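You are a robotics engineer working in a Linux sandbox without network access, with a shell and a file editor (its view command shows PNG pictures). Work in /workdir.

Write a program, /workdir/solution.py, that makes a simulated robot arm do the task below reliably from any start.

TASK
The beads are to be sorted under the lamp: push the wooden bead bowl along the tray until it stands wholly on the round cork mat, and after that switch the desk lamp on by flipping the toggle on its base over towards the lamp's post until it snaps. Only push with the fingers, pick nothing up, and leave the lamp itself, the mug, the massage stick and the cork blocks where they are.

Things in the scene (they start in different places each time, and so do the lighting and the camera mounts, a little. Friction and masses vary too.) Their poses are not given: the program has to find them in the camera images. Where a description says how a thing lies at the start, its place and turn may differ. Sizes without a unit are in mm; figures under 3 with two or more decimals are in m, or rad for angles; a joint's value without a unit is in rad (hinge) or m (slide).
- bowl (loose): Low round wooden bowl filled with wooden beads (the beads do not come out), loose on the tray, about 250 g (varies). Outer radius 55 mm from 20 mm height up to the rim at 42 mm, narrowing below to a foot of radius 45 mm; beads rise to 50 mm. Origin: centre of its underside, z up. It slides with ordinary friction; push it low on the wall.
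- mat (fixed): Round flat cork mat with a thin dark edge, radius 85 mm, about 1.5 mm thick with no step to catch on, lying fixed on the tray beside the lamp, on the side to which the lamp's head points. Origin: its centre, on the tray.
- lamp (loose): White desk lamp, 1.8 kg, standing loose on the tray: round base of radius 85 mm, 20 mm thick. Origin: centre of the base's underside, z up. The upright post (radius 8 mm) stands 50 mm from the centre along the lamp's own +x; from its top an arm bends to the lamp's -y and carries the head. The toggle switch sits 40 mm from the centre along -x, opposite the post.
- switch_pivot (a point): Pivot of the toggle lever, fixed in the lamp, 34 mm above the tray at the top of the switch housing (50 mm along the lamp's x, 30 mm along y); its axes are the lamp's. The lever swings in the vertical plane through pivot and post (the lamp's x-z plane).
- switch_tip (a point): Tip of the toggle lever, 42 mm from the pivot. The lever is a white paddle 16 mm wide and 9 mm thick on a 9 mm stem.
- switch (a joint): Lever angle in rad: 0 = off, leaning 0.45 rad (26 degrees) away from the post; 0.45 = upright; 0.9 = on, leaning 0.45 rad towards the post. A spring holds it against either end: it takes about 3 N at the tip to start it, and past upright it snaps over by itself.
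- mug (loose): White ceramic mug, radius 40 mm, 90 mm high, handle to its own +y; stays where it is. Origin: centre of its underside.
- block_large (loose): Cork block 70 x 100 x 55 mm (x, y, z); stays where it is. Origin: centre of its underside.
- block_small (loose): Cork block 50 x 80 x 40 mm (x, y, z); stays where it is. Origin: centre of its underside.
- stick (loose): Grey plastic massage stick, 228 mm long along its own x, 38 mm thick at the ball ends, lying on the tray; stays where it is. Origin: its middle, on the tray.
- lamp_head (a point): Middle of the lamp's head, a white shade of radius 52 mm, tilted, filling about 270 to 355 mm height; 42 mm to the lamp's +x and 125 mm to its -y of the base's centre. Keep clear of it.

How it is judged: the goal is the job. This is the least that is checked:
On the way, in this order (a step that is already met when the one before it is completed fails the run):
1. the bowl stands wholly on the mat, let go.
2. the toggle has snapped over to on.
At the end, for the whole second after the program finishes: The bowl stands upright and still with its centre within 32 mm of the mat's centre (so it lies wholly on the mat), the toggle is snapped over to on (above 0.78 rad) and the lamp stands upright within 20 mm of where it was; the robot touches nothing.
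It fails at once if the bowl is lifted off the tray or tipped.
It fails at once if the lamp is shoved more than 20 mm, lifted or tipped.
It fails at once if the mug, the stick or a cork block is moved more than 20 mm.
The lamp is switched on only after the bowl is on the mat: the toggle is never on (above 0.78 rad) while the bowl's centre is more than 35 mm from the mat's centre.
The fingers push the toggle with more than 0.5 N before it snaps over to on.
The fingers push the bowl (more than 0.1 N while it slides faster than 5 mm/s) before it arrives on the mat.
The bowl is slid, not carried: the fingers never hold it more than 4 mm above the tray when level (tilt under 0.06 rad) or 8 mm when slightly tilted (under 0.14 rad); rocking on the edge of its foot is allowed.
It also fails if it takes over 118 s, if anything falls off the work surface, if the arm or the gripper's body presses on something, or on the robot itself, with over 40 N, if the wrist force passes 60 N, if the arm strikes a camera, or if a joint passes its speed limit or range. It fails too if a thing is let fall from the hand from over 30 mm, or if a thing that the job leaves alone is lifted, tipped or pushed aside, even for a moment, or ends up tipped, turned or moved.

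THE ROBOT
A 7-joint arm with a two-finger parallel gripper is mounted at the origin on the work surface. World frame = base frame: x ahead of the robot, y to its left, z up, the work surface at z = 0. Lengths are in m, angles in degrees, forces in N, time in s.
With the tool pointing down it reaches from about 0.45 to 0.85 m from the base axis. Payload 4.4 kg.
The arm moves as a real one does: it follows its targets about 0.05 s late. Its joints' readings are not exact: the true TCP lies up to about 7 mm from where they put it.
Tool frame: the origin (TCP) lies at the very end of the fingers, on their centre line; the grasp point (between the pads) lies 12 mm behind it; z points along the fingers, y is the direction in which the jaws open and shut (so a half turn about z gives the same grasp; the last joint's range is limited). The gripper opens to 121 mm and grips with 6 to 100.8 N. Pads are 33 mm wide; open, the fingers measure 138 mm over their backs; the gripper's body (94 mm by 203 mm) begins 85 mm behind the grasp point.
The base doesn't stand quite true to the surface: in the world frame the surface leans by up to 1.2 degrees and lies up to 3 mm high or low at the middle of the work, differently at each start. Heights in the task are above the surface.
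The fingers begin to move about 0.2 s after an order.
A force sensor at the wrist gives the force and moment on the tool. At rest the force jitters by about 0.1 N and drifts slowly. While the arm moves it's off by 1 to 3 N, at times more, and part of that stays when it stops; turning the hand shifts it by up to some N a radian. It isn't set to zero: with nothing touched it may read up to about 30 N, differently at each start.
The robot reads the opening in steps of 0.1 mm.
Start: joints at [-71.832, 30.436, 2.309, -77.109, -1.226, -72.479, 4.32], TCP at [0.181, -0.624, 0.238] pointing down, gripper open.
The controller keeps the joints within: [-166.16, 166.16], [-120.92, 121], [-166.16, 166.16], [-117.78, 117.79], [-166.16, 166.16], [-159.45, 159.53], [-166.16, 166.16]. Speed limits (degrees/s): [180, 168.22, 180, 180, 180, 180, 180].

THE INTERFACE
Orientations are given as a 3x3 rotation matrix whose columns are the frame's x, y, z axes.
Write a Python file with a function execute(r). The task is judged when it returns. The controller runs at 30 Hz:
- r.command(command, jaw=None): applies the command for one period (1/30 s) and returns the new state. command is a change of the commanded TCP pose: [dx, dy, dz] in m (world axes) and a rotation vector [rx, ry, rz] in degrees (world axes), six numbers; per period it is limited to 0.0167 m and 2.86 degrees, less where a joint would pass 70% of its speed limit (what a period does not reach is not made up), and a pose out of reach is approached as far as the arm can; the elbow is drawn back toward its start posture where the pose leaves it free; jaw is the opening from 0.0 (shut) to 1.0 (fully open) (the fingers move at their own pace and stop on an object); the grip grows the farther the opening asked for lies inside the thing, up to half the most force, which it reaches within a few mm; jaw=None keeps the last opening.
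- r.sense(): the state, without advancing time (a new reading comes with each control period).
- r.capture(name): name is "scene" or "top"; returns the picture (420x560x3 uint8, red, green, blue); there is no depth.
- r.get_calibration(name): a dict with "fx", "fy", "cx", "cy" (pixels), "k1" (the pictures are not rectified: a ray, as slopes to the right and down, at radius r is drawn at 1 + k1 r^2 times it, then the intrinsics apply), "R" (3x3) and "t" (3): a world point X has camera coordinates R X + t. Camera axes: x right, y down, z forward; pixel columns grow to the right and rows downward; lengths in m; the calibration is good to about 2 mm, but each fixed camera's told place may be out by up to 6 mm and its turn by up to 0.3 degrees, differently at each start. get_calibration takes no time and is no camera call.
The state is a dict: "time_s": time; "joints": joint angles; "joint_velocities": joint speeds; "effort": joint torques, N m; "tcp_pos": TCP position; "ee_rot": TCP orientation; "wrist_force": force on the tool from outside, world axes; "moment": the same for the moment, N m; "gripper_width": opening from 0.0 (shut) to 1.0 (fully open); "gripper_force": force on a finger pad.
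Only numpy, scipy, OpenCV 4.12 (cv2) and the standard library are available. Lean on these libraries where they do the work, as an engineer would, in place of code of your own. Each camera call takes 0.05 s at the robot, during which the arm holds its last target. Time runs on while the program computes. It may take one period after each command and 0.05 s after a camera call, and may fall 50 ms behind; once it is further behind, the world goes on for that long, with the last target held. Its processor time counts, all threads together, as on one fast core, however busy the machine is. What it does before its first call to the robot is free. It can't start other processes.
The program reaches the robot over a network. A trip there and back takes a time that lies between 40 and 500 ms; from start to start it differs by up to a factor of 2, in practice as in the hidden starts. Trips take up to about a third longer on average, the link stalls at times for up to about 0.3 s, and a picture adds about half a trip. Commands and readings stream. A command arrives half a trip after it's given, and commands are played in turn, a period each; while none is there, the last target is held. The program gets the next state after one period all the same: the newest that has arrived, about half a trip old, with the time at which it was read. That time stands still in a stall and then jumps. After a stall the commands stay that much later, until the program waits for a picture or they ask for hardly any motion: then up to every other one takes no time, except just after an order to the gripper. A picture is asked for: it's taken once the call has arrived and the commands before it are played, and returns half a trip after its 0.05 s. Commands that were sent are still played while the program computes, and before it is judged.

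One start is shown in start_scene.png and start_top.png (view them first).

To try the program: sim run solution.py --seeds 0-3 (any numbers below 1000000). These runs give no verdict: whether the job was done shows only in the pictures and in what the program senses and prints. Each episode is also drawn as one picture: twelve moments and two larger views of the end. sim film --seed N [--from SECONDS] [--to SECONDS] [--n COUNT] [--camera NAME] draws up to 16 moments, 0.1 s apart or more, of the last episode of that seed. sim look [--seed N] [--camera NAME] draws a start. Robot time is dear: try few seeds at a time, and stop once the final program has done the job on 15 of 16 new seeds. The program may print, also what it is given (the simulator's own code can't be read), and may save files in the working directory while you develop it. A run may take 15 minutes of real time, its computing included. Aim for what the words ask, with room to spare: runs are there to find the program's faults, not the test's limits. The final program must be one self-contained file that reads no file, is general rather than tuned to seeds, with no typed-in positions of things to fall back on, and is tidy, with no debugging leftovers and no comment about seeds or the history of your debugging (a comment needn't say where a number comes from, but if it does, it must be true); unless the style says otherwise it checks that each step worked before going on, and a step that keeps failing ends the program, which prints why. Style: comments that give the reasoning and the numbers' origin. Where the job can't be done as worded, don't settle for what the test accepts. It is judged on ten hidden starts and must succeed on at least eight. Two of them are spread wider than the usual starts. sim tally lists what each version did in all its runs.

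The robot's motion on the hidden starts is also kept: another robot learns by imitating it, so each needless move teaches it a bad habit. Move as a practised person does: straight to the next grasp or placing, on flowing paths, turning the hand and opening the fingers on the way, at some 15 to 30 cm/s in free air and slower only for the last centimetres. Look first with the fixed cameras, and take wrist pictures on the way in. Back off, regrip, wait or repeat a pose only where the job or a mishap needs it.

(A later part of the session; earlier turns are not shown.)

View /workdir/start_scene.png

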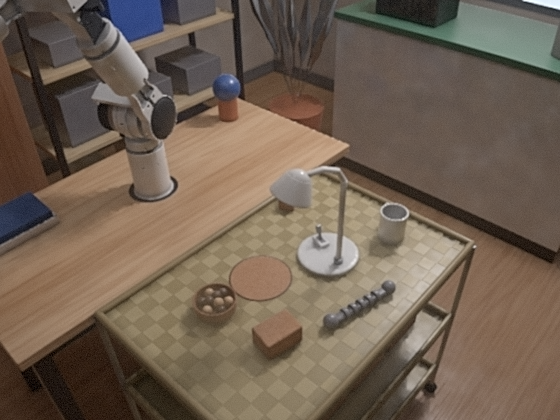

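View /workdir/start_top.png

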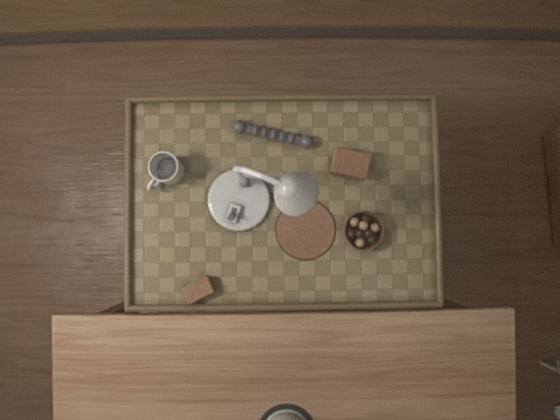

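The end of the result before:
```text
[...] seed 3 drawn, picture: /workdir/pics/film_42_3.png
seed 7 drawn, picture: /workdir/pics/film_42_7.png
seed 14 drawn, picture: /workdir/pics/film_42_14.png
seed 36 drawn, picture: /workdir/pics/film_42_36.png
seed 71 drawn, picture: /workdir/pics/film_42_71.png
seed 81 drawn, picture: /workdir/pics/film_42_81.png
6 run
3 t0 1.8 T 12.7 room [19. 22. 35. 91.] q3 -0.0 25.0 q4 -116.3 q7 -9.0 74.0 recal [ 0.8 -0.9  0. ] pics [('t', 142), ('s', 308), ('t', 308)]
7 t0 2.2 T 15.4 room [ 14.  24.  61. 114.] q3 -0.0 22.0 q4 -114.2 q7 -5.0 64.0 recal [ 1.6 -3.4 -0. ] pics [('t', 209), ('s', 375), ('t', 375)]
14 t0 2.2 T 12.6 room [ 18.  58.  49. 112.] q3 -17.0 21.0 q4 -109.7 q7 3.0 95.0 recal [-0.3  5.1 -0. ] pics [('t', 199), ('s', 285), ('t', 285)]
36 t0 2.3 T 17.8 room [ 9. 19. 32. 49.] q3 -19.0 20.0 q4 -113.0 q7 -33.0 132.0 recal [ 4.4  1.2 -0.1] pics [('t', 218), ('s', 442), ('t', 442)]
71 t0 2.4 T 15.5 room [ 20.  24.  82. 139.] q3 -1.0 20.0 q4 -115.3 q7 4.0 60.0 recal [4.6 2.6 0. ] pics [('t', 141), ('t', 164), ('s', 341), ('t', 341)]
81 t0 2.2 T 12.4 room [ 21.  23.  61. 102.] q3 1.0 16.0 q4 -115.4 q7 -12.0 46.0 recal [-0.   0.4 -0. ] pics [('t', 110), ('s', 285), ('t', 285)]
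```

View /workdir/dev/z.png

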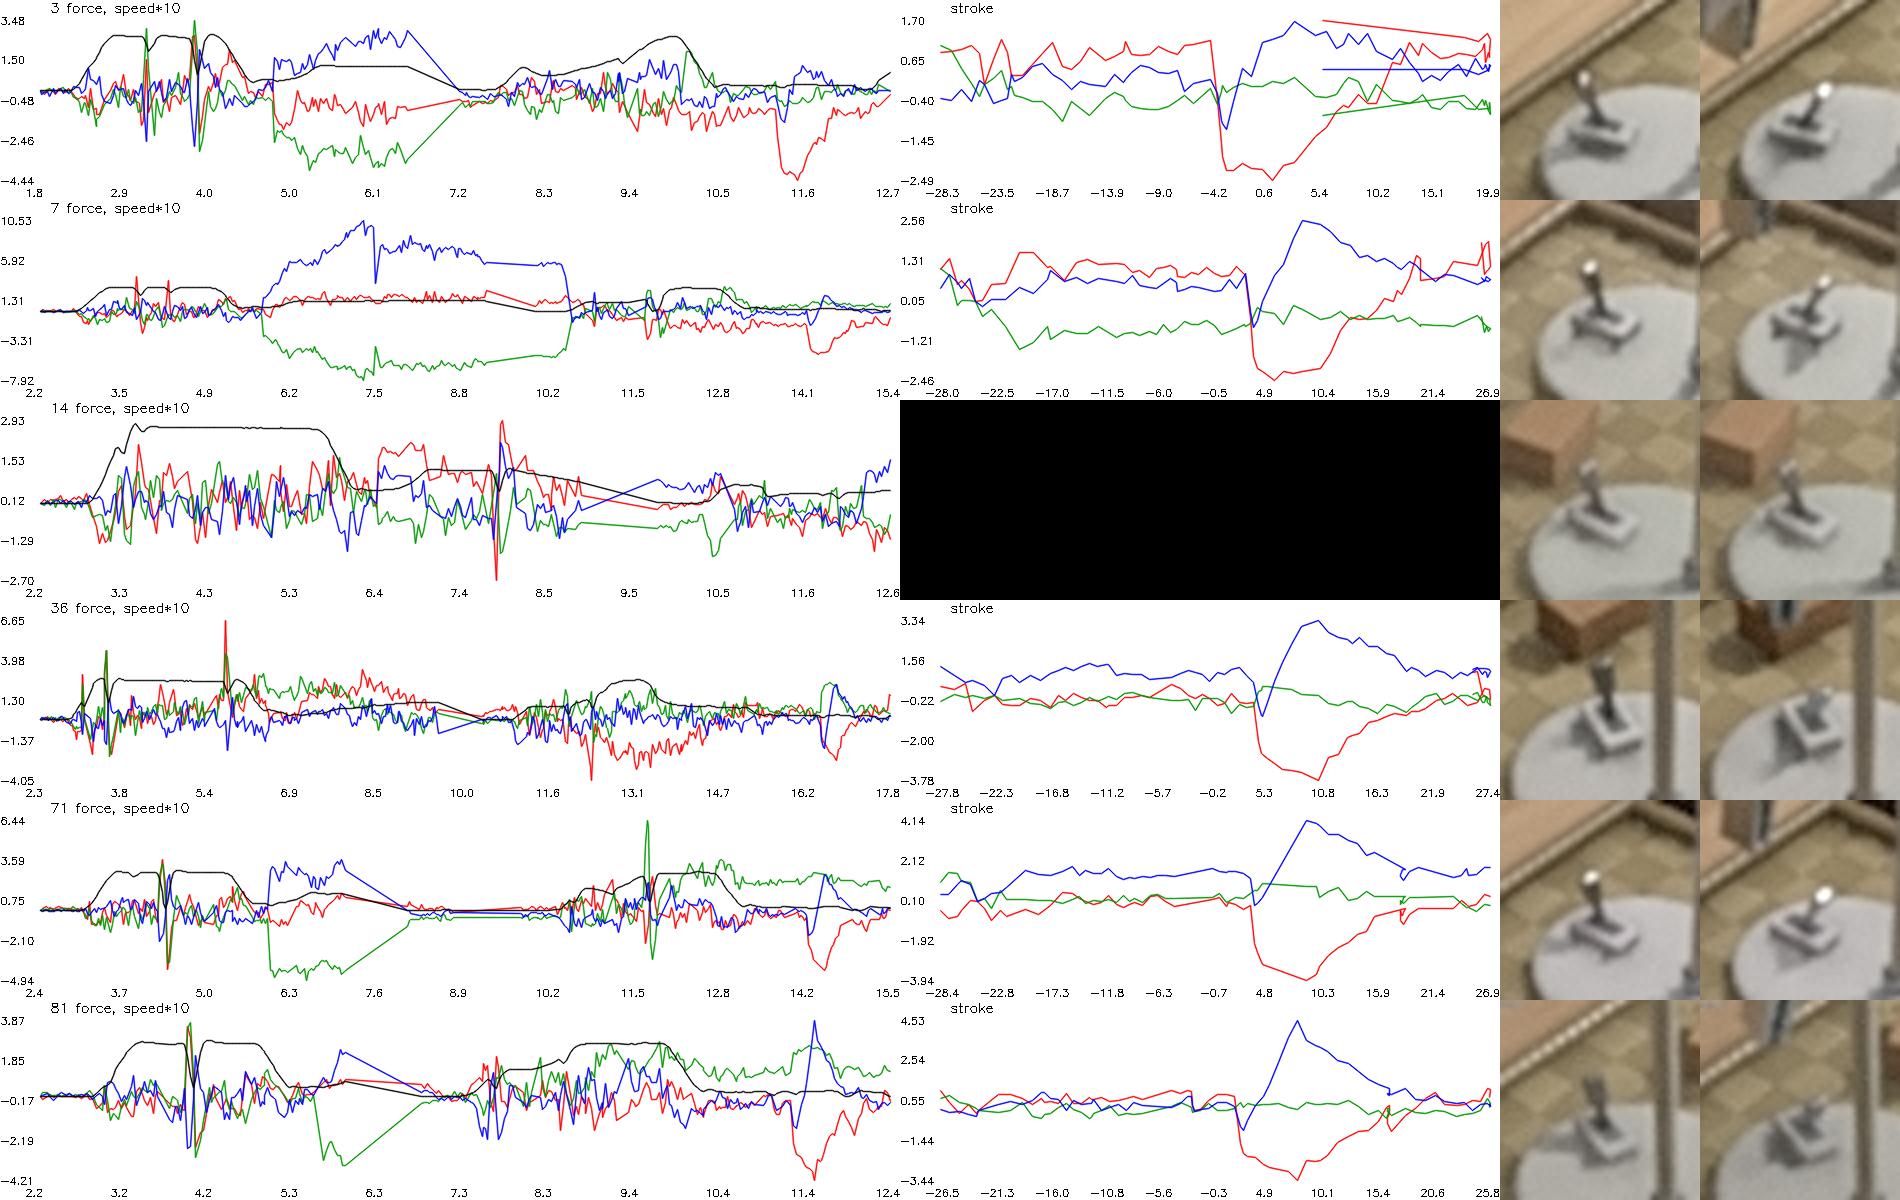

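```bash
cd /workdir; cat > dev/fin.py <<'E'
from tp import *
import solution as S, copy
from scipy.optimize import least_squares
class R:
    def __init__(s,l): s.l=l
    def sense(s): return s.l
tiles=[]
for s in sys.argv[1:]:
    d=pickle.load(open(f'/workdir/dev/data/r{s}.pkl','rb'))
    vs=[S.View(Fake(d),n) for n in('top','scene')];sc=S.survey(vs);before=vs[1].colour;s0=copy.deepcopy(sc.poses)
    def fit(n,pose,clear):
        for reach in (3,2,1.5):
            sc.poses[n]=pose;E=[S.find_edges(v,sc,n,reach,c) for v,c in zip(vs,clear)]
            pose=pose+least_squares(lambda x:np.concatenate([S.edge_errors(v,pose+x,e) for v,e in zip(vs,E)]+[x*[20,20,1]]),(0,0,0)).x
        sc.poses[n]=pose;return pose
    if not d['log']: print(s,'did not move');continue
    arm=S.Arm(R(d.get('final',d['log'][-1][2])),sc);clear=[arm.mask(v) for v in vs]
    sc.poses['bowl']=d['scenes'][1]['poses']['bowl'].copy()
    names=['lamp','mug','block_large','block_small']
    ref={n:fit(n,s0[n],clear) for n in names}
    for v in vs:
        d[v.name]=[p for n,i,p in d['pics'] if n==v.name][-1];v.capture()
    b=fit('bowl',sc.poses['bowl'],clear)
    o=[s,'bowl off %.1f (moved %.1f since check)'%(1000*np.linalg.norm(b[:2]-s0['mat'][:2]),1000*np.linalg.norm(b[:2]-d['scenes'][1]['poses']['bowl'][:2]))]
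    o+=['%s %.1f'%(n,1000*np.linalg.norm((fit(n,ref[n],clear)-ref[n])[:2])) for n in names]
    v=vs[1];r=[]
    for sg in(-1,1):
        al=np.array([sg*np.sin(.45),0,np.cos(.45)]);u=v.project(S.place(s0['lamp'],np.array([S.PIVOT_X,0,.034])+np.linspace(.020,.042,10)[:,None]*al))
        t=S.unit(u[-1]-u[0]);n=np.array([t[1],-t[0]]);f=lambda im:(S.lookup(im,u)-(S.lookup(im,u+4*n)+S.lookup(im,u-4*n))/2)*(2,2,1)
        a,c=f(before),f(v.colour);r.append('k %.2f a %.2f diff %.2f'%((a*c).sum()/(a*a).sum(),np.sqrt((a*a).sum(1).mean()),np.sqrt(((a-c)**2).sum(1).mean())))
    print(*o,'| off:',r[0],'on:',r[1])
    u=vs[0].project(np.r_[(s0['mat'][:2]+s0['lamp'][:2])/2,0]).astype(int);w=v.project(np.r_[(s0['mat'][:2]+s0['lamp'][:2])/2,0]).astype(int)
    m=np.vstack([cv2.resize(im[p[1]-55:p[1]+55,p[0]-78:p[0]+78,::-1],None,fx=3,fy=3,interpolation=cv2.INTER_CUBIC) for im,p in((d['top'],u),(d['scene'],w))]);cv2.putText(m,s,(5,25),0,.8,(255,255,255),2);tiles.append(m)
while len(tiles)%4: tiles.append(tiles[0]*0)
cv2.imwrite('/workdir/dev/z2.png',np.vstack([np.hstack(tiles[i:i+4]) for i in range(0,len(tiles),4)]))
E
python3 dev/fin.py 2 3 7 14 36 71 81; sim film --seed 7 --from 4.9 --to 11.4 --n 12
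```

View /workdir/dev/z2.png

```text
2 bowl off 8.0 (moved 0.9 since check) lamp 0.1 mug 0.1 block_large 0.4 block_small 0.0 | off: k -0.07 a 0.35 diff 0.38 on: k 0.98 a 0.09 diff 0.26
3 bowl off 1.3 (moved 1.1 since check) lamp 0.5 mug 0.2 block_large 0.1 block_small 0.2 | off: k -0.09 a 0.41 diff 0.45 on: k 0.87 a 0.13 diff 0.34
7 bowl off 11.6 (moved 3.8 since check) lamp 0.3 mug 0.1 block_large 0.2 block_small 1.0 | off: k 0.04 a 0.55 diff 0.53 on: k -1.99 a 0.13 diff 0.41
14 bowl off 30.4 (moved 0.1 since check) lamp 0.1 mug 0.1 block_large 1.5 block_small 0.4 | off: k 0.99 a 0.32 diff 0.02 on: k 1.01 a 0.12 diff 0.01
36 bowl off 3.0 (moved 7.1 since check) lamp 0.1 mug 0.1 block_large 0.5 block_small 0.0 | off: k 0.11 a 0.65 diff 0.58 on: k -0.56 a 0.34 diff 0.59
71 bowl off 22.7 (moved 0.3 since check) lamp 0.2 mug 0.1 block_large 0.0 block_small 0.6 | off: k -0.10 a 0.51 diff 0.57 on: k -0.51 a 0.13 diff 0.30
81 bowl off 7.9 (moved 3.3 since check) lamp 0.2 mug 0.0 block_large 0.1 block_small 0.3 | off: k -0.02 a 0.42 diff 0.42 on: k -1.08 a 0.25 diff 0.55
picture: /workdir/pics/part_0_7.png
```

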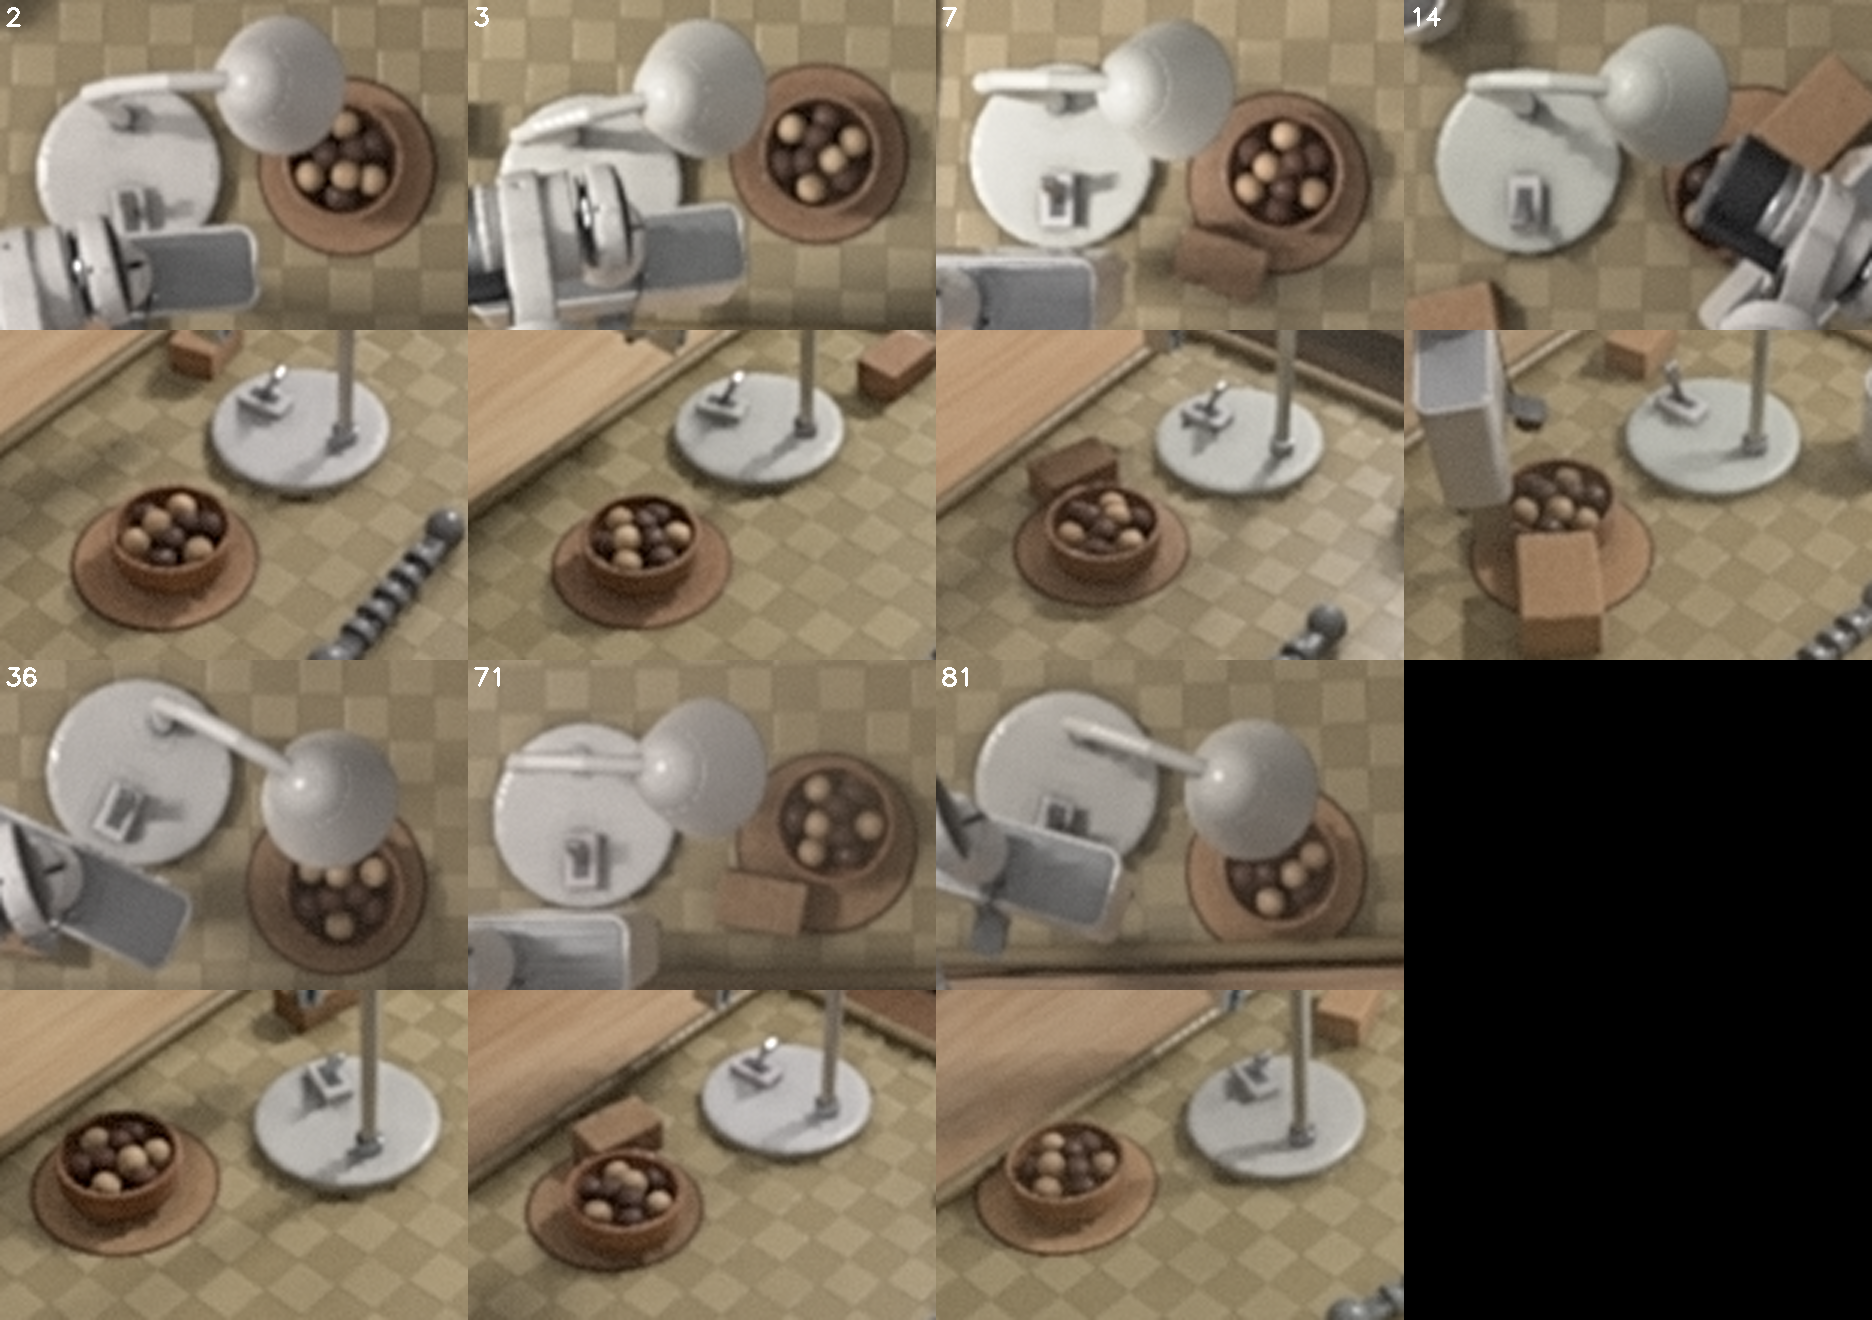

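```bash
cd /workdir; cat > dev/v7.py <<'E'
from tp import *
import solution as S
rows=[]
for s in sys.argv[1:]:
    d=pickle.load(open(f'/workdir/dev/data/r{s}.pkl','rb'))
    vs=[S.View(Fake(d),n) for n in('top','scene')];sc=S.survey(vs);b=d['scenes'][1]['poses']['bowl']
    tops=[p for n,i,p in d['pics'] if n=='top'];u=vs[0].project(np.r_[b[:2],.042]).astype(int);o=[]
    for im in tops[-2:]:
        m=cv2.resize(im[u[1]-32:u[1]+32,u[0]-32:u[0]+32,::-1],None,fx=7,fy=7,interpolation=cv2.INTER_CUBIC);m=cv2.convertScaleAbs(m,alpha=1.6)
        for p in (vs[0].project(S.ring(.049,.042,40)[0]+(*b[:2],0))-u+32+.5)*7-.5: cv2.circle(m,tuple(p.astype(int)),1,(255,255,0),-1)
        o.append(m)
    rows.append(np.vstack(o))
cv2.imwrite('/workdir/dev/z.png',np.hstack(rows))
E
python3 dev/v7.py 36 81 7 2
```

View /workdir/dev/z.png

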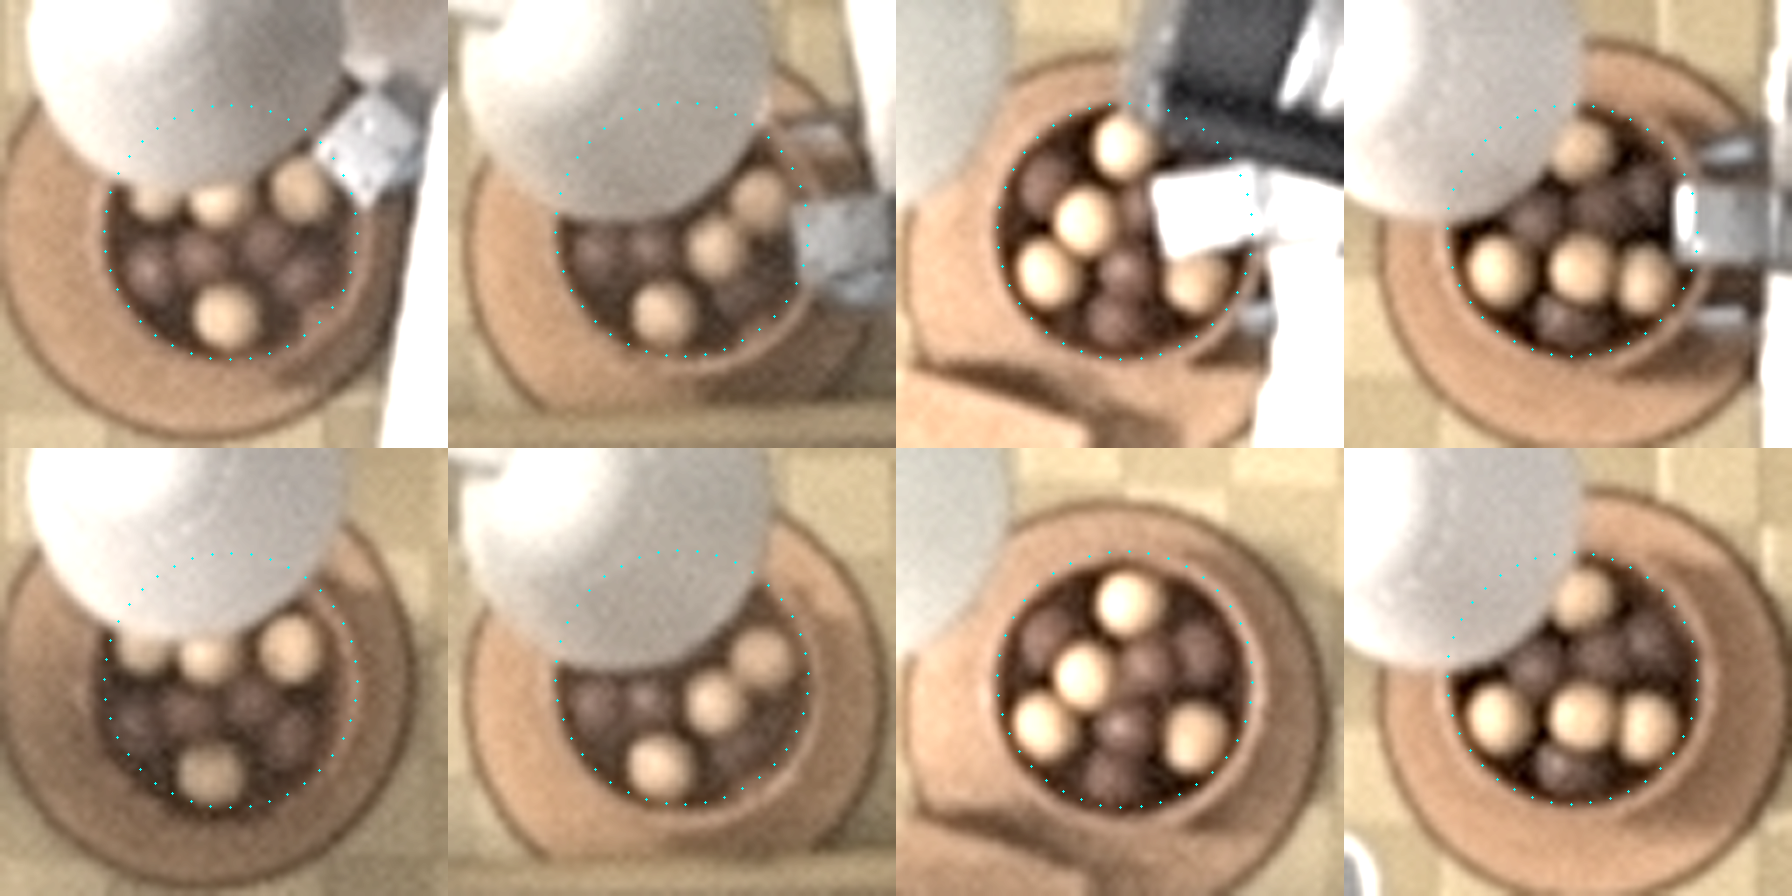

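```bash
cd /workdir; PYTHONPATH=dev python3 - <<'E'
from ed import Ed
e=Ed('solution.py')
e.rep("ON_MAT = MAT_RADIUS - BOWL_RADIUS   # farthest that the two centres may lie apart\nBOWL_MARGIN = 0.020\nRUN_UP = 0.018      # the fingers come down this far behind the bowl",
'''ON_MAT = 0.032          # the task's bound between the centres; the foot is then 8 mm inside
BOWL_MARGIN = 0.020     # room wanted between the bowl and other things
RUN_UP = 0.018          # the fingers come down, and go up again, this far behind the bowl''')
e.rep('''        # At its two ends a path is meant to be close to things; there it must only not touch.
        if passable(states[8:-8], prisms) and clearances(states[4:], prisms)[0].min() > 0:
''','''        if passable(states[3:-3], prisms):
''')
e.rep("seated while that is within the contacts' angle, 0.58 rad at a 60 mm gap.","seated while that is within the contacts' angle, 0.53 rad at a 56 mm gap.")
e.rep('''        + [(0.060, 0.055, 0.090, 0.02, 0.1),        # gap
''','''        + [(0.056, 0.052, 0.066, 0.02, 0.1),        # gap: a wider one would wedge the bowl
''')
e.span("def way_to_push","# ------------------------------------------------------------"+"---- moving",'''def way_from_bowl(now, goal, arrive, prisms):
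    """Straight back at first: fingers that turn or rise beside the bowl would nudge it."""
    back = np.r_[heading_vector(now[YAW]), 0]
    clear = now + np.r_[RUN_UP * back + (0, 0, 0.003), np.zeros(4)]
    return np.vstack([now, plan_transit(clear, goal, 0.015 * back + (0, 0, 0.04), arrive, prisms)])


def way_to_push(scene, now, push):
    """From the start pose high above the things, or from an earlier push, down behind the bowl."""
    arrive = np.r_[0.02 * unit(push[1, :2] - push[0, :2]), -0.045]
    if now[2] < 0.1:
        return way_from_bowl(now, push[0], arrive, with_lever(scene))
    leave = 0.2 * (push[0, :3] - now[:3]) * (1, 1, 0.3)
    return plan_transit(now, push[0], leave, arrive, with_lever(scene))


def way_to_stroke(scene, now, stroke, bowl):
    """Away from the bowl at its goal, round the shade, and level onto the stroke's line."""
    prisms = np.vstack([with_lever(scene, without=["bowl"]), prisms_at((*bowl, 0), SOLIDS["bowl"])])
    arrive = np.r_[0.03 * heading_vector(scene.poses["lamp"][2]), -0.015]
    return way_from_bowl(now, stroke[0], arrive, prisms)


''')
e.span("def joined","class Arm",'''def joined(now, states, begin, end):
    """The path, shifted to start where the hand is; the shift fades between two distances."""
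    s = arc_length(states[:, :3])
    fade = 1 - ramp(s, begin, min(end, s[-1]))
    return states + np.r_[now[:GAP] - states[0, :GAP], 0] * fade[:, None]


''')
e.span("    def play(self","    def recalibrate",'''    def play(self, states):
        """Steps through timed states. The fingers move at their own pace, so they get
        one order, when the planned gap begins to change."""
        change = np.abs(states[:, GAP] - states[0, GAP]) > 0.001
        order = change.argmax() if change.any() else None
        for i, state in enumerate(states):
            self.step(state, states[-1, GAP] if i == order else None)

''')
e.span("def push_bowl","def execute",'''def push_bowl(arm, scene, views, push, centres):
    """Comes down behind the bowl and pushes it along the plan. Tells whether it is on the mat."""
    travel = np.r_[0, arc_length(centres)]      # the first state is the run-up's start
    room = np.r_[1, bowl_room(centres, scene.prisms(without=["bowl"]))]
    narrow = (room < 0.014) & (travel > 0.03)
    speed = TOUCH_SPEED + (PUSH_SPEED - TOUCH_SPEED) * ramp(travel, 0.005, 0.04) * ~narrow
    # Where the bowl must pass a thing more closely than cameras and arm agree, an extra look
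    # brings them into line 30 mm before. After a long narrow way, the goal needs another.
    looks = [max(0.03, travel[narrow][0] - 0.03)] if narrow.any() else []
    if narrow[-1] and travel[-1] - looks[0] > 0.10:
        looks.append(travel[-1] - 0.03)
    ends = [np.searchsorted(travel, at) for at in looks if at < travel[-1] - 0.01]
    ends.append(len(push) - 1)

    way = way_to_push(scene, arm.state, push)[:-1]
    arm.play(timed(np.vstack([way, push[:ends[0] + 1]]),
                   np.r_[np.full(len(way), AIR_SPEED), speed[:ends[0] + 1]]))
    seated = check_bowl(arm, scene, views)
    for begin, end in zip(ends, ends[1:]):
        if seated:
            leg = slice(begin, end + 1)
            arm.play(timed(joined(arm.state, push[leg], 0, 0.03), speed[leg]))
            seated = check_bowl(arm, scene, views)
    off = np.linalg.norm(scene.poses["bowl"][:2] - scene.poses["mat"][:2])
    print(f"the bowl stands {1000 * off:.0f} mm from the mat's centre")
    return off < ON_MAT - 0.001     # the pictures are good to about 1 mm


def first_touch(samples):
    """Where the resistance rose, if the last two (place, force) samples show it. The sensor's
    offset wanders, so they are compared with the 12 mm before. In slow motion the force
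    jitters by about 0.3 N; the lever resists with 3 N."""
    places, forces = np.transpose(samples)
    before = forces[:-2][places[:-2] > places[-1] - 0.012]
    if len(before) >= 3 and forces[-2:].min() - np.median(before) > 1.3:
        return places[-2]
    return None


def flip_toggle(arm, scene, way, stroke):
    """Flows from the way into the stroke, ends that a set length after the first touch, and
    draws back. Tells whether the fingers felt the lever."""
    ahead = heading_vector(scene.poses["lamp"][2])

    def progress(position):
        return STROKE_START + (position[:2] - stroke[0, :2]) @ ahead

    states = timed(np.vstack([way[:-1], stroke]),
                   np.r_[np.full(len(way) - 1, AIR_SPEED), np.full(len(stroke), STROKE_SPEED)])
    i = np.linalg.norm(states[:, :3] - stroke[0, :3], axis=1).argmin()
    arm.play(states[:i])
    samples, touch, end = {}, None, STROKE_UNFELT
    for _ in range(round(6 / PERIOD)):
        there = i == len(states) - 1 or progress(states[i]) >= end
        if there and touch is not None:
            break
        i += not there      # with nothing felt yet, it holds until the late readings are in
        reading = arm.step(states[i])
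        position = arm.position(reading)
        if touch is None and np.linalg.norm(position - stroke[3:, :3], axis=1).min() < 0.003:
            resistance = -(scene.lean.T @ reading["wrist_force"])[:2] @ ahead
            samples[reading["time_s"]] = progress(position), resistance     # stalls repeat a time
            touch = first_touch(list(samples.values()))
            if touch is not None:
                end = touch + STROKE_OVER
            elif there and progress(position) > end - 0.002:
                break
    # Back along the stroke, and far enough for the camera to see the lever.
    u = np.linspace(0, 1, 21)
    back = np.tile(arm.state, (len(u), 1))
    back[:, :3] += bezier(np.array([(0, 0, 0), (*(-0.03 * ahead), 0), (*(-0.05 * ahead), 0.02)]), u)
    back[:, LEAN] += (stroke[0, LEAN] - arm.state[LEAN]) * u[:, None]
    arm.play(timed(back, np.full(len(u), AIR_SPEED)))
    return touch is not None


def lever_has_left(arm, scene, view, first_picture):
    """Whether the lever is gone from where the first picture showed it; None if that place
    is hidden. The lever has only two places of rest, so then it is on."""
    lamp, side = scene.poses["lamp"], np.array([-np.sin(0.45), 0, np.cos(0.45)])
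    line = view.project(place(lamp, (PIVOT_X, 0, 0.034) + np.linspace(0.02, 0.042, 10)[:, None] * side))
    across = 4 * unit(line[-1] - line[0])[::-1] * (1, -1)   # the paddle is 6 pixels wide
    hiding = np.vstack([scene.prisms(without=["lamp"]), prisms_at(lamp, SOLIDS["lamp"][2:])])
    clear = lookup(arm.mask(view) * view.clear_of(hiding, 0.05), line) > 0.9
    if clear.sum() < 4:
        return None
    view.capture()
    # Contrast with both sides, so that the hand's broad shadow does not count.
    before, after = ((2 * lookup(picture, line) - lookup(picture, line + across)
                      - lookup(picture, line - across))[clear] * (2, 2, 1)
                     for picture in (first_picture, view.colour))
    return (before * after).sum() < 0.5 * (before ** 2).sum()


def work(robot):
    views = [View(robot, "top"), View(robot, "scene")]
    first_picture = views[1].colour
    scene = survey(views)
    arm = Arm(robot, scene)
    stroke = plan_stroke(scene, gap=0.006, depth=0.016)
    for _ in range(3):
        push, centres = plan_push(scene)
        way = way_to_stroke(scene, push[-1], stroke, centres[-1])
        if push_bowl(arm, scene, views, push, centres):
            break
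    else:
        raise Stop("the bowl would not go wholly onto the mat in three pushes")

    if np.linalg.norm(arm.state[:3] - way[0, :3]) < 0.02:
        way = joined(arm.state, way, 0.03, 0.10)
    else:
        way = way_to_stroke(scene, arm.state, stroke, scene.poses["bowl"][:2])
    for retry in (1, 2, 3):
        felt = flip_toggle(arm, scene, way, stroke)
        seen = lever_has_left(arm, scene, views[1], first_picture)
        if seen or seen is None and felt:
            print("the toggle is on" + ("" if seen else " (felt; the camera cannot see it)"))
            return
        # The fingers passed over or beside the paddle: lower and wider next time.
        if retry < 3:
            stroke = plan_stroke(scene, gap=0.006 + 0.003 * retry, depth=0.016 + 0.004 * retry)
            way = np.linspace(arm.state, stroke[0], 20)
    raise Stop("the toggle would not snap over in three pushes")


''')
e.rep('''# The lever is upright after 18 mm. It lies against its other stop, and the fingers would
# shove the lamp, after 28 mm or more.
STROKE_UPRIGHT, STROKE_OVER = 0.018, 0.023''','''# The lever is upright 18 mm after the touch. From about 28 mm on, the fingers would meet it
# at its other stop and shove the lamp. Until a touch is felt, the stroke stays a little short.
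STROKE_OVER, STROKE_UNFELT = 0.023, 0.021''')
e=Ed('dev/wrap.py')
e.rep("    finally:\n","    finally:\n        if s.log: s.capture('top')\n")
e.rep("d=dict(log","d=dict(final=r.sense(),log")
E
OPENBLAS_NUM_THREADS=1 python3 dev/tplan.py solution 71 29 46 81 59 76 58 0 1 2 3 6 7 10 14 17 19 24 36 39 41 53 69 91 37| cut -c1-230
```

```text
71 off 24 room 8 [20 92 95 138|0] lean [[-15, 0], [-15, 0]] g56 str [20 31 81 140|0] [0, 3, 4] w1 [18 86 293 326|0] w2 [18 23 100 158|0] z0.16 len 0.49 lean 17 [0.06 0.03 0.02 0.37]
29 off 0 room 75 [20 31 46 59|0] lean [[-15, 0], [-15, 0]] g56 str [20 25 63 120|0] [-4, 9, 2] w1 [18 64 116 97|0] w2 [14 23 50 91|0] z0.08 len 0.41 lean 16 [0.01 0.06 0.02 0.5 ]
46 off 0 room 74 [18 60 76 81|0] lean [[-15, 0], [-15, 0]] g56 str [21 24 39 97|0] [-10, 10, -12] w1 [18 64 172 129|0] w2 [19 20 32 77|1] z0.09 len 0.51 lean 26 [0.02 0.05 0.03 0.47]
81 off 12 room 20 [20 80 66 102|0] lean [[-15, 0], [-15, 0]] g56 str [21 27 62 117|0] [0, 11, 9] w1 [18 86 150 173|0] w2 [20 23 69 127|0] z0.19 len 0.53 lean 19 [0.06 0.03 0.02 0.44]
59 off 0 room 81 [20 105 101 157|0] lean [[-15, 0], [-15, 0]] g56 str [19 36 97 153|0] [0, -5, 0] w1 [18 86 310 341|0] w2 [15 23 92 142|0] z0.08 len 0.36 lean 15 [0.02 0.01 0.02 0.13]
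76 off 9 room 20 [20 50 49 82|0] lean [[-15, 0], [-15, 0]] g56 str [20 26 63 119|0] [0, 9, 8] w1 [18 86 254 216|0] w2 [20 23 73 129|0] z0.16 len 0.50 lean 19 [0.06 0.03 0.02 0.63]
58 off 0 room 53 [20 68 60 109|0] lean [[-15, 0], [-15, 0]] g56 str [19 36 100 159|0] [0, -5, 0] w1 [18 82 308 311|0] w2 [14 23 34 79|0] z0.07 len 0.48 lean 22 [0.01 0.01 0.02 0.5 ]
0 off 5 room 20 [20 25 75 123|0] lean [[-15, 0], [-15, 0]] g56 str [20 26 84 136|0] [0, 0, -1] w1 [18 86 293 310|0] w2 [15 24 76 124|1] z0.08 len 0.35 lean 16 [0.07 0.03 0.03 0.16]
1 off 0 room 51 [20 67 102 151|0] lean [[-15, 0], [-15, 0]] g56 str [15 27 81 128|0] [1, -1, 0] w1 [18 86 316 340|0] w2 [15 23 86 143|1] z0.07 len 0.32 lean 15 [0.01 0.02 0.02 0.24]
2 off 0 room 49 [20 61 79 121|0] lean [[-15, 0], [-15, 0]] g56 str [18 26 79 134|0] [-1, 3, 0] w1 [18 86 303 312|0] w2 [15 23 61 106|1] z0.08 len 0.36 lean 17 [0.01 0.05 0.03 0.23]
3 off 0 room 31 [19 91 109 158|0] lean [[-15, 0], [-15, 0]] g56 str [21 20 33 85|1] [-11, 12, -11] w1 [18 86 317 347|0] w2 [15 23 33 85|1] z0.11 len 0.37 lean 23 [0.07 0.03 0.03 0.22]
6 off 19 room 13 [20 95 79 123|0] lean [[-15, 0], [-15, 0]] g56 str [20 29 80 139|0] [0, 3, 4] w1 [18 86 317 340|0] w2 [16 23 76 124|0] z0.12 len 0.45 lean 18 [0.07 0.04 0.03 0.61]
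7 off 14 room 18 [15 72 64 112|0] lean [[8, -3], [-15, 0]] g65 str [19 33 90 150|0] [0, -1, 2] w1 [15 82 293 327|0] w2 [17 23 75 123|0] z0.11 len 0.42 lean 18 [0.11 0.05 0.03 0.2 ]
10 off 0 room 43 [15 89 90 150|0] lean [[1, 5], [-15, 0]] g61 str [19 36 98 157|0] [0, -5, 0] w1 [15 85 290 341|0] w2 [15 23 114 173|0] z0.07 len 0.37 lean 15 [0.04 0.01 0.02 0.14]
14 off 28 room 4 [16 61 62 125|0] lean [[-12, -2], [-12, -7]] g60 str [20 32 88 146|0] [0, -1, 2] w1 [16 86 218 136|0] w2 [17 21 92 154|1] z0.14 len 0.40 lean 17 [0.1  0.04 0.03 0.3 ]
17 off 0 room 74 [20 91 99 158|0] lean [[-15, 0], [-15, 0]] g56 str [20 28 85 139|0] [0, 0, 0] w1 [18 86 218 268|0] w2 [16 23 76 125|1] z0.08 len 0.34 lean 15 [0.01 0.03 0.03 0.19]
19 off 3 room 20 [19 25 78 131|0] lean [[-15, 0], [-15, 0]] g56 str [19 34 92 150|0] [0, -3, 1] w1 [18 86 297 309|0] w2 [15 24 76 123|1] z0.08 len 0.36 lean 16 [0.05 0.03 0.02 0.19]
24 off 7 room 20 [16 41 41 68|0] lean [[-14, 0], [-15, 0]] g52 str [20 32 72 127|0] [0, 7, 9] w1 [16 78 268 160|0] w2 [20 24 85 123|0] z0.17 len 0.54 lean 20 [0.09 0.04 0.03 0.5 ]
36 off 10 room 29 [13 25 35 46|0] lean [[-10, -2], [-18, 0]] g55 str [20 33 86 145|0] [0, 1, 4] w1 [15 24 100 69|0] w2 [18 23 100 114|0] z0.27 len 0.67 lean 18 [0.15 0.04 0.17 0.63]
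39 off 11 room 20 [20 76 80 118|0] lean [[-15, 0], [-15, 0]] g56 str [20 25 73 132|0] [0, 5, 4] w1 [18 86 316 327|0] w2 [14 24 64 112|0] z0.10 len 0.40 lean 17 [0.05 0.03 0.02 0.48]
41 off 2 room 20 [20 25 87 137|0] lean [[-15, 0], [-15, 0]] g56 str [19 35 93 143|0] [0, -4, 0] w1 [18 86 227 266|0] w2 [16 24 92 147|1] z0.07 len 0.33 lean 15 [0.05 0.03 0.02 0.12]
53 off 9 room 41 [14 42 94 141|0] lean [[1, -5], [-15, 0]] g53 str [19 36 95 148|0] [0, -5, 0] w1 [13 47 118 151|0] w2 [15 23 95 154|0] z0.07 len 0.34 lean 15 [0.08 0.01 0.09 0.14]
69 off 0 room 41 [15 51 80 136|0] lean [[2, 4], [-15, 0]] g60 str [20 30 89 143|0] [0, -2, -1] w1 [15 85 309 347|0] w2 [16 23 86 135|1] z0.08 len 0.33 lean 15 [0.05 0.02 0.02 0.15]
91 the bowl cannot be pushed wholly onto the mat without moving another thing [0.15]
37 the bowl cannot be pushed wholly onto the mat without moving another thing [0.16]
```

```bash
cd /workdir; cat > dev/syn.py <<'E'
import sys; sys.argv[1:1]=['solution']
from tplan import *
from collections import Counter
from multiprocessing import Pool
W=float(sys.argv[2])
def mk(seed):
    g=np.random.default_rng(seed);U=lambda c,h:c+W*h*g.uniform(-1,1)
    while True:
        sc=S.Scene();sc.tray_half=np.array([.297,.436]);P=sc.poses;P['tray']=np.array([.638,0,0]);sw=g.choice([-1,1])
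        ok=True
        for n,f in (('lamp',lambda:[U(.585,.11),U(.16,.125),U(0,.45)]),('bowl',lambda:[U(.57,.14),U(-.24,.115),0]),('mug',lambda:[U(.75,.07),U(.04+sw*.28,.07),U(0,.8)]),('block_large',lambda:[U(.75,.07),U(.04-sw*.28,.07),U(0,.6)]),('stick',lambda:[U(.81,.06),U(0,.06),U(1.57,.4)]),('block_small',lambda:[U(.43,.05),U(.2,.12),U(0,.6)])):
            for _ in range(30):
                p=np.array(f());pts=np.vstack([S.place(q[:3],np.sign(S.ring(1,0,24)[1]+1e-6)*(q[3],q[4],0)+q[5]*S.ring(1,0,24)[1])+(0,0,.012) for q in S.prisms_at(p,S.SOLIDS[n]) if q[6]<.05])
                if S.solid_distance(sc.prisms(),pts).min()>.012 and (np.abs(pts[:,:2]-(.638,0))<(.28,.42)).all(): P[n]=p;break
            else: ok=False;break
        if not ok: continue
        P['mat']=S.place(P['lamp'],(g.uniform(-.04,.005),g.uniform(-.225,-.195),0))
        if np.linalg.norm(P['mat']-P['bowl'])>.06: return sc
def run(i):
    sc=mk(i);a=np.linspace(0,6.28,60);c=sc.poses['mat'][:2]+np.vstack([r*S.heading_vector(a) for r in(0,.014,.028)])
    feas=S.bowl_room(c,sc.prisms(without=['bowl'])).max()>.003
    if not feas: return i,None,'mat covered',0
    m,ok,t=plan(sc,i,False);return i,m,ok,t.sum()
with Pool(4) as p: R=p.map(run,range(int(sys.argv[3])))
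print(Counter(r[2] for r in R),np.percentile([r[3] for r in R],[50,90,100]))
ims=[r[1] for r in R if r[2] not in('ok','mat covered')][:20]
while len(ims)%4: ims.append(ims[0]*0)
if ims: cv2.imwrite('/workdir/dev/z.png',np.vstack([np.hstack(ims[i:i+4]) for i in range(0,len(ims),4)]))
E
export OPENBLAS_NUM_THREADS=1; python3 dev/syn.py 1 200 | cut -c1-250;python3 dev/syn.py 1.35 200 | cut -c1-250
```

View /workdir/dev/z.png

```text
198 the bowl cannot be pushed wholly onto the mat without moving another thing [0.32]
0 off 3 room 21 [15 27 63 35|0] lean [[-14, -1], [-22, 1]] g54 str [20 30 72 129|0] [0, 6, 8] w1 [15 69 144 76|0] the hand has no free way between the things [0.29 0.04 0.09 0.86]
120 off 0 room 52 [20 25 55 74|0] lean [[-15, 0], [-15, 0]] g56 the hand cannot reach the toggle without touching something else [0.05 0.04]
80 off 0 room 44 [18 60 84 89|0] lean [[-15, 0], [-15, 0]] g56 the hand cannot reach the toggle without touching something else [0.01 0.03]
Counter({'ok': 185, 'mat covered': 11, 'the hand cannot reach the toggle without touching something else': 2, 'the hand has no free way between the things': 1, 'the bowl cannot be pushed wholly onto the mat without moving another thing': 1}) [0.3416 
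16 off 12 room 23 [14 25 98 33|0] lean [[-10, 5], [-24, 11]] g52 str [20 26 72 130|0] [-1, 6, 4] w1 [14 79 151 73|0] the hand has no free way between the things [0.14 0.06 0.02 0.77]
22 off 12 room 20 [16 25 61 35|0] lean [[-13, 0], [-23, 0]] g56 str [21 14 26 71|1] [-11, 14, -11] w1 [16 84 158 38|0] the hand has no free way between the things [0.21 0.06 0.03 0.86]
23 the bowl cannot be pushed wholly onto the mat without moving another thing [0.47]
82 the bowl cannot be pushed wholly onto the mat without moving another thing [0.46]
136 off 15 room 17 [16 25 52 35|0] lean [[-12, 1], [-17, -1]] g57 str [20 37 101 140|2] [-11, 18, 23] w1 [15 66 248 59|0] the hand has no free way between the things [0.1  0.06 0.08 0.75]
46 off 8 room 43 [16 28 63 53|0] lean [[-14, -1], [-15, 0]] g52 the hand cannot reach the toggle without touching something else [0.09 0.05]
66 the bowl cannot be pushed wholly onto the mat without moving another thing [0.54]
72 the bowl cannot be pushed wholly onto the mat without moving another thing [0.42]
125 off 2 room 24 [17 25 42 35|0] lean [[-14, 0], [-20, 1]] g55 str [19 35 94 153|0] [0, -2, 2] w1 [10 53 178 61|0] the hand has no free way between the things [0.19 0.05 0.1  0.43]
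27 off 12 room 20 [18 24 66 34|0] lean [[-9, -3], [-22, -2]] g56 str [20 25 63 121|0] [0, 10, 7] w1 [16 87 158 35|0] the hand has no free way between the things [0.24 0.05 0.08 0.73]
113 off 0 room 23 [14 31 91 103|0] lean [[7, -3], [-15, 0]] g58 the hand cannot reach the toggle without touching something else [0.08 0.05]
114 off 11 room 32 [15 34 77 101|0] lean [[-8, -5], [-13, -1]] g53 the hand cannot reach the toggle without touching something else [0.22 0.05]
154 off 0 room 36 [15 100 95 131|0] lean [[5, 0], [-15, 0]] g58 the hand cannot reach the toggle without touching something else [0.16 0.05]
192 off 12 room 19 [20 23 65 32|0] lean [[-5, 0], [-21, 4]] g56 str [19 35 96 155|0] [0, -4, 1] w1 [17 84 151 45|0] the hand has no free way between the things [0.21 0.06 0.03 0.73]
0 the bowl cannot be pushed wholly onto the mat without moving another thing [0.43]
170 off 6 room 11 [14 36 58 39|0] lean [[-7, 3], [-13, -1]] g57 the hand cannot reach the toggle without touching something else [0.11 0.06]
175 off 5 room 38 [16 25 35 40|0] lean [[-8, 1], [-22, 0]] g56 str [19 34 92 151|0] [0, -2, 2] w1 [16 85 237 62|0] the hand has no free way between the things [0.17 0.07 0.08 0.84]
Counter({'ok': 156, 'mat covered': 27, 'the hand has no free way between the things': 7, 'the bowl cannot be pushed wholly onto the mat without moving another thing': 5, 'the hand cannot reach the toggle without touching something else': 5}) [0.4201
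```

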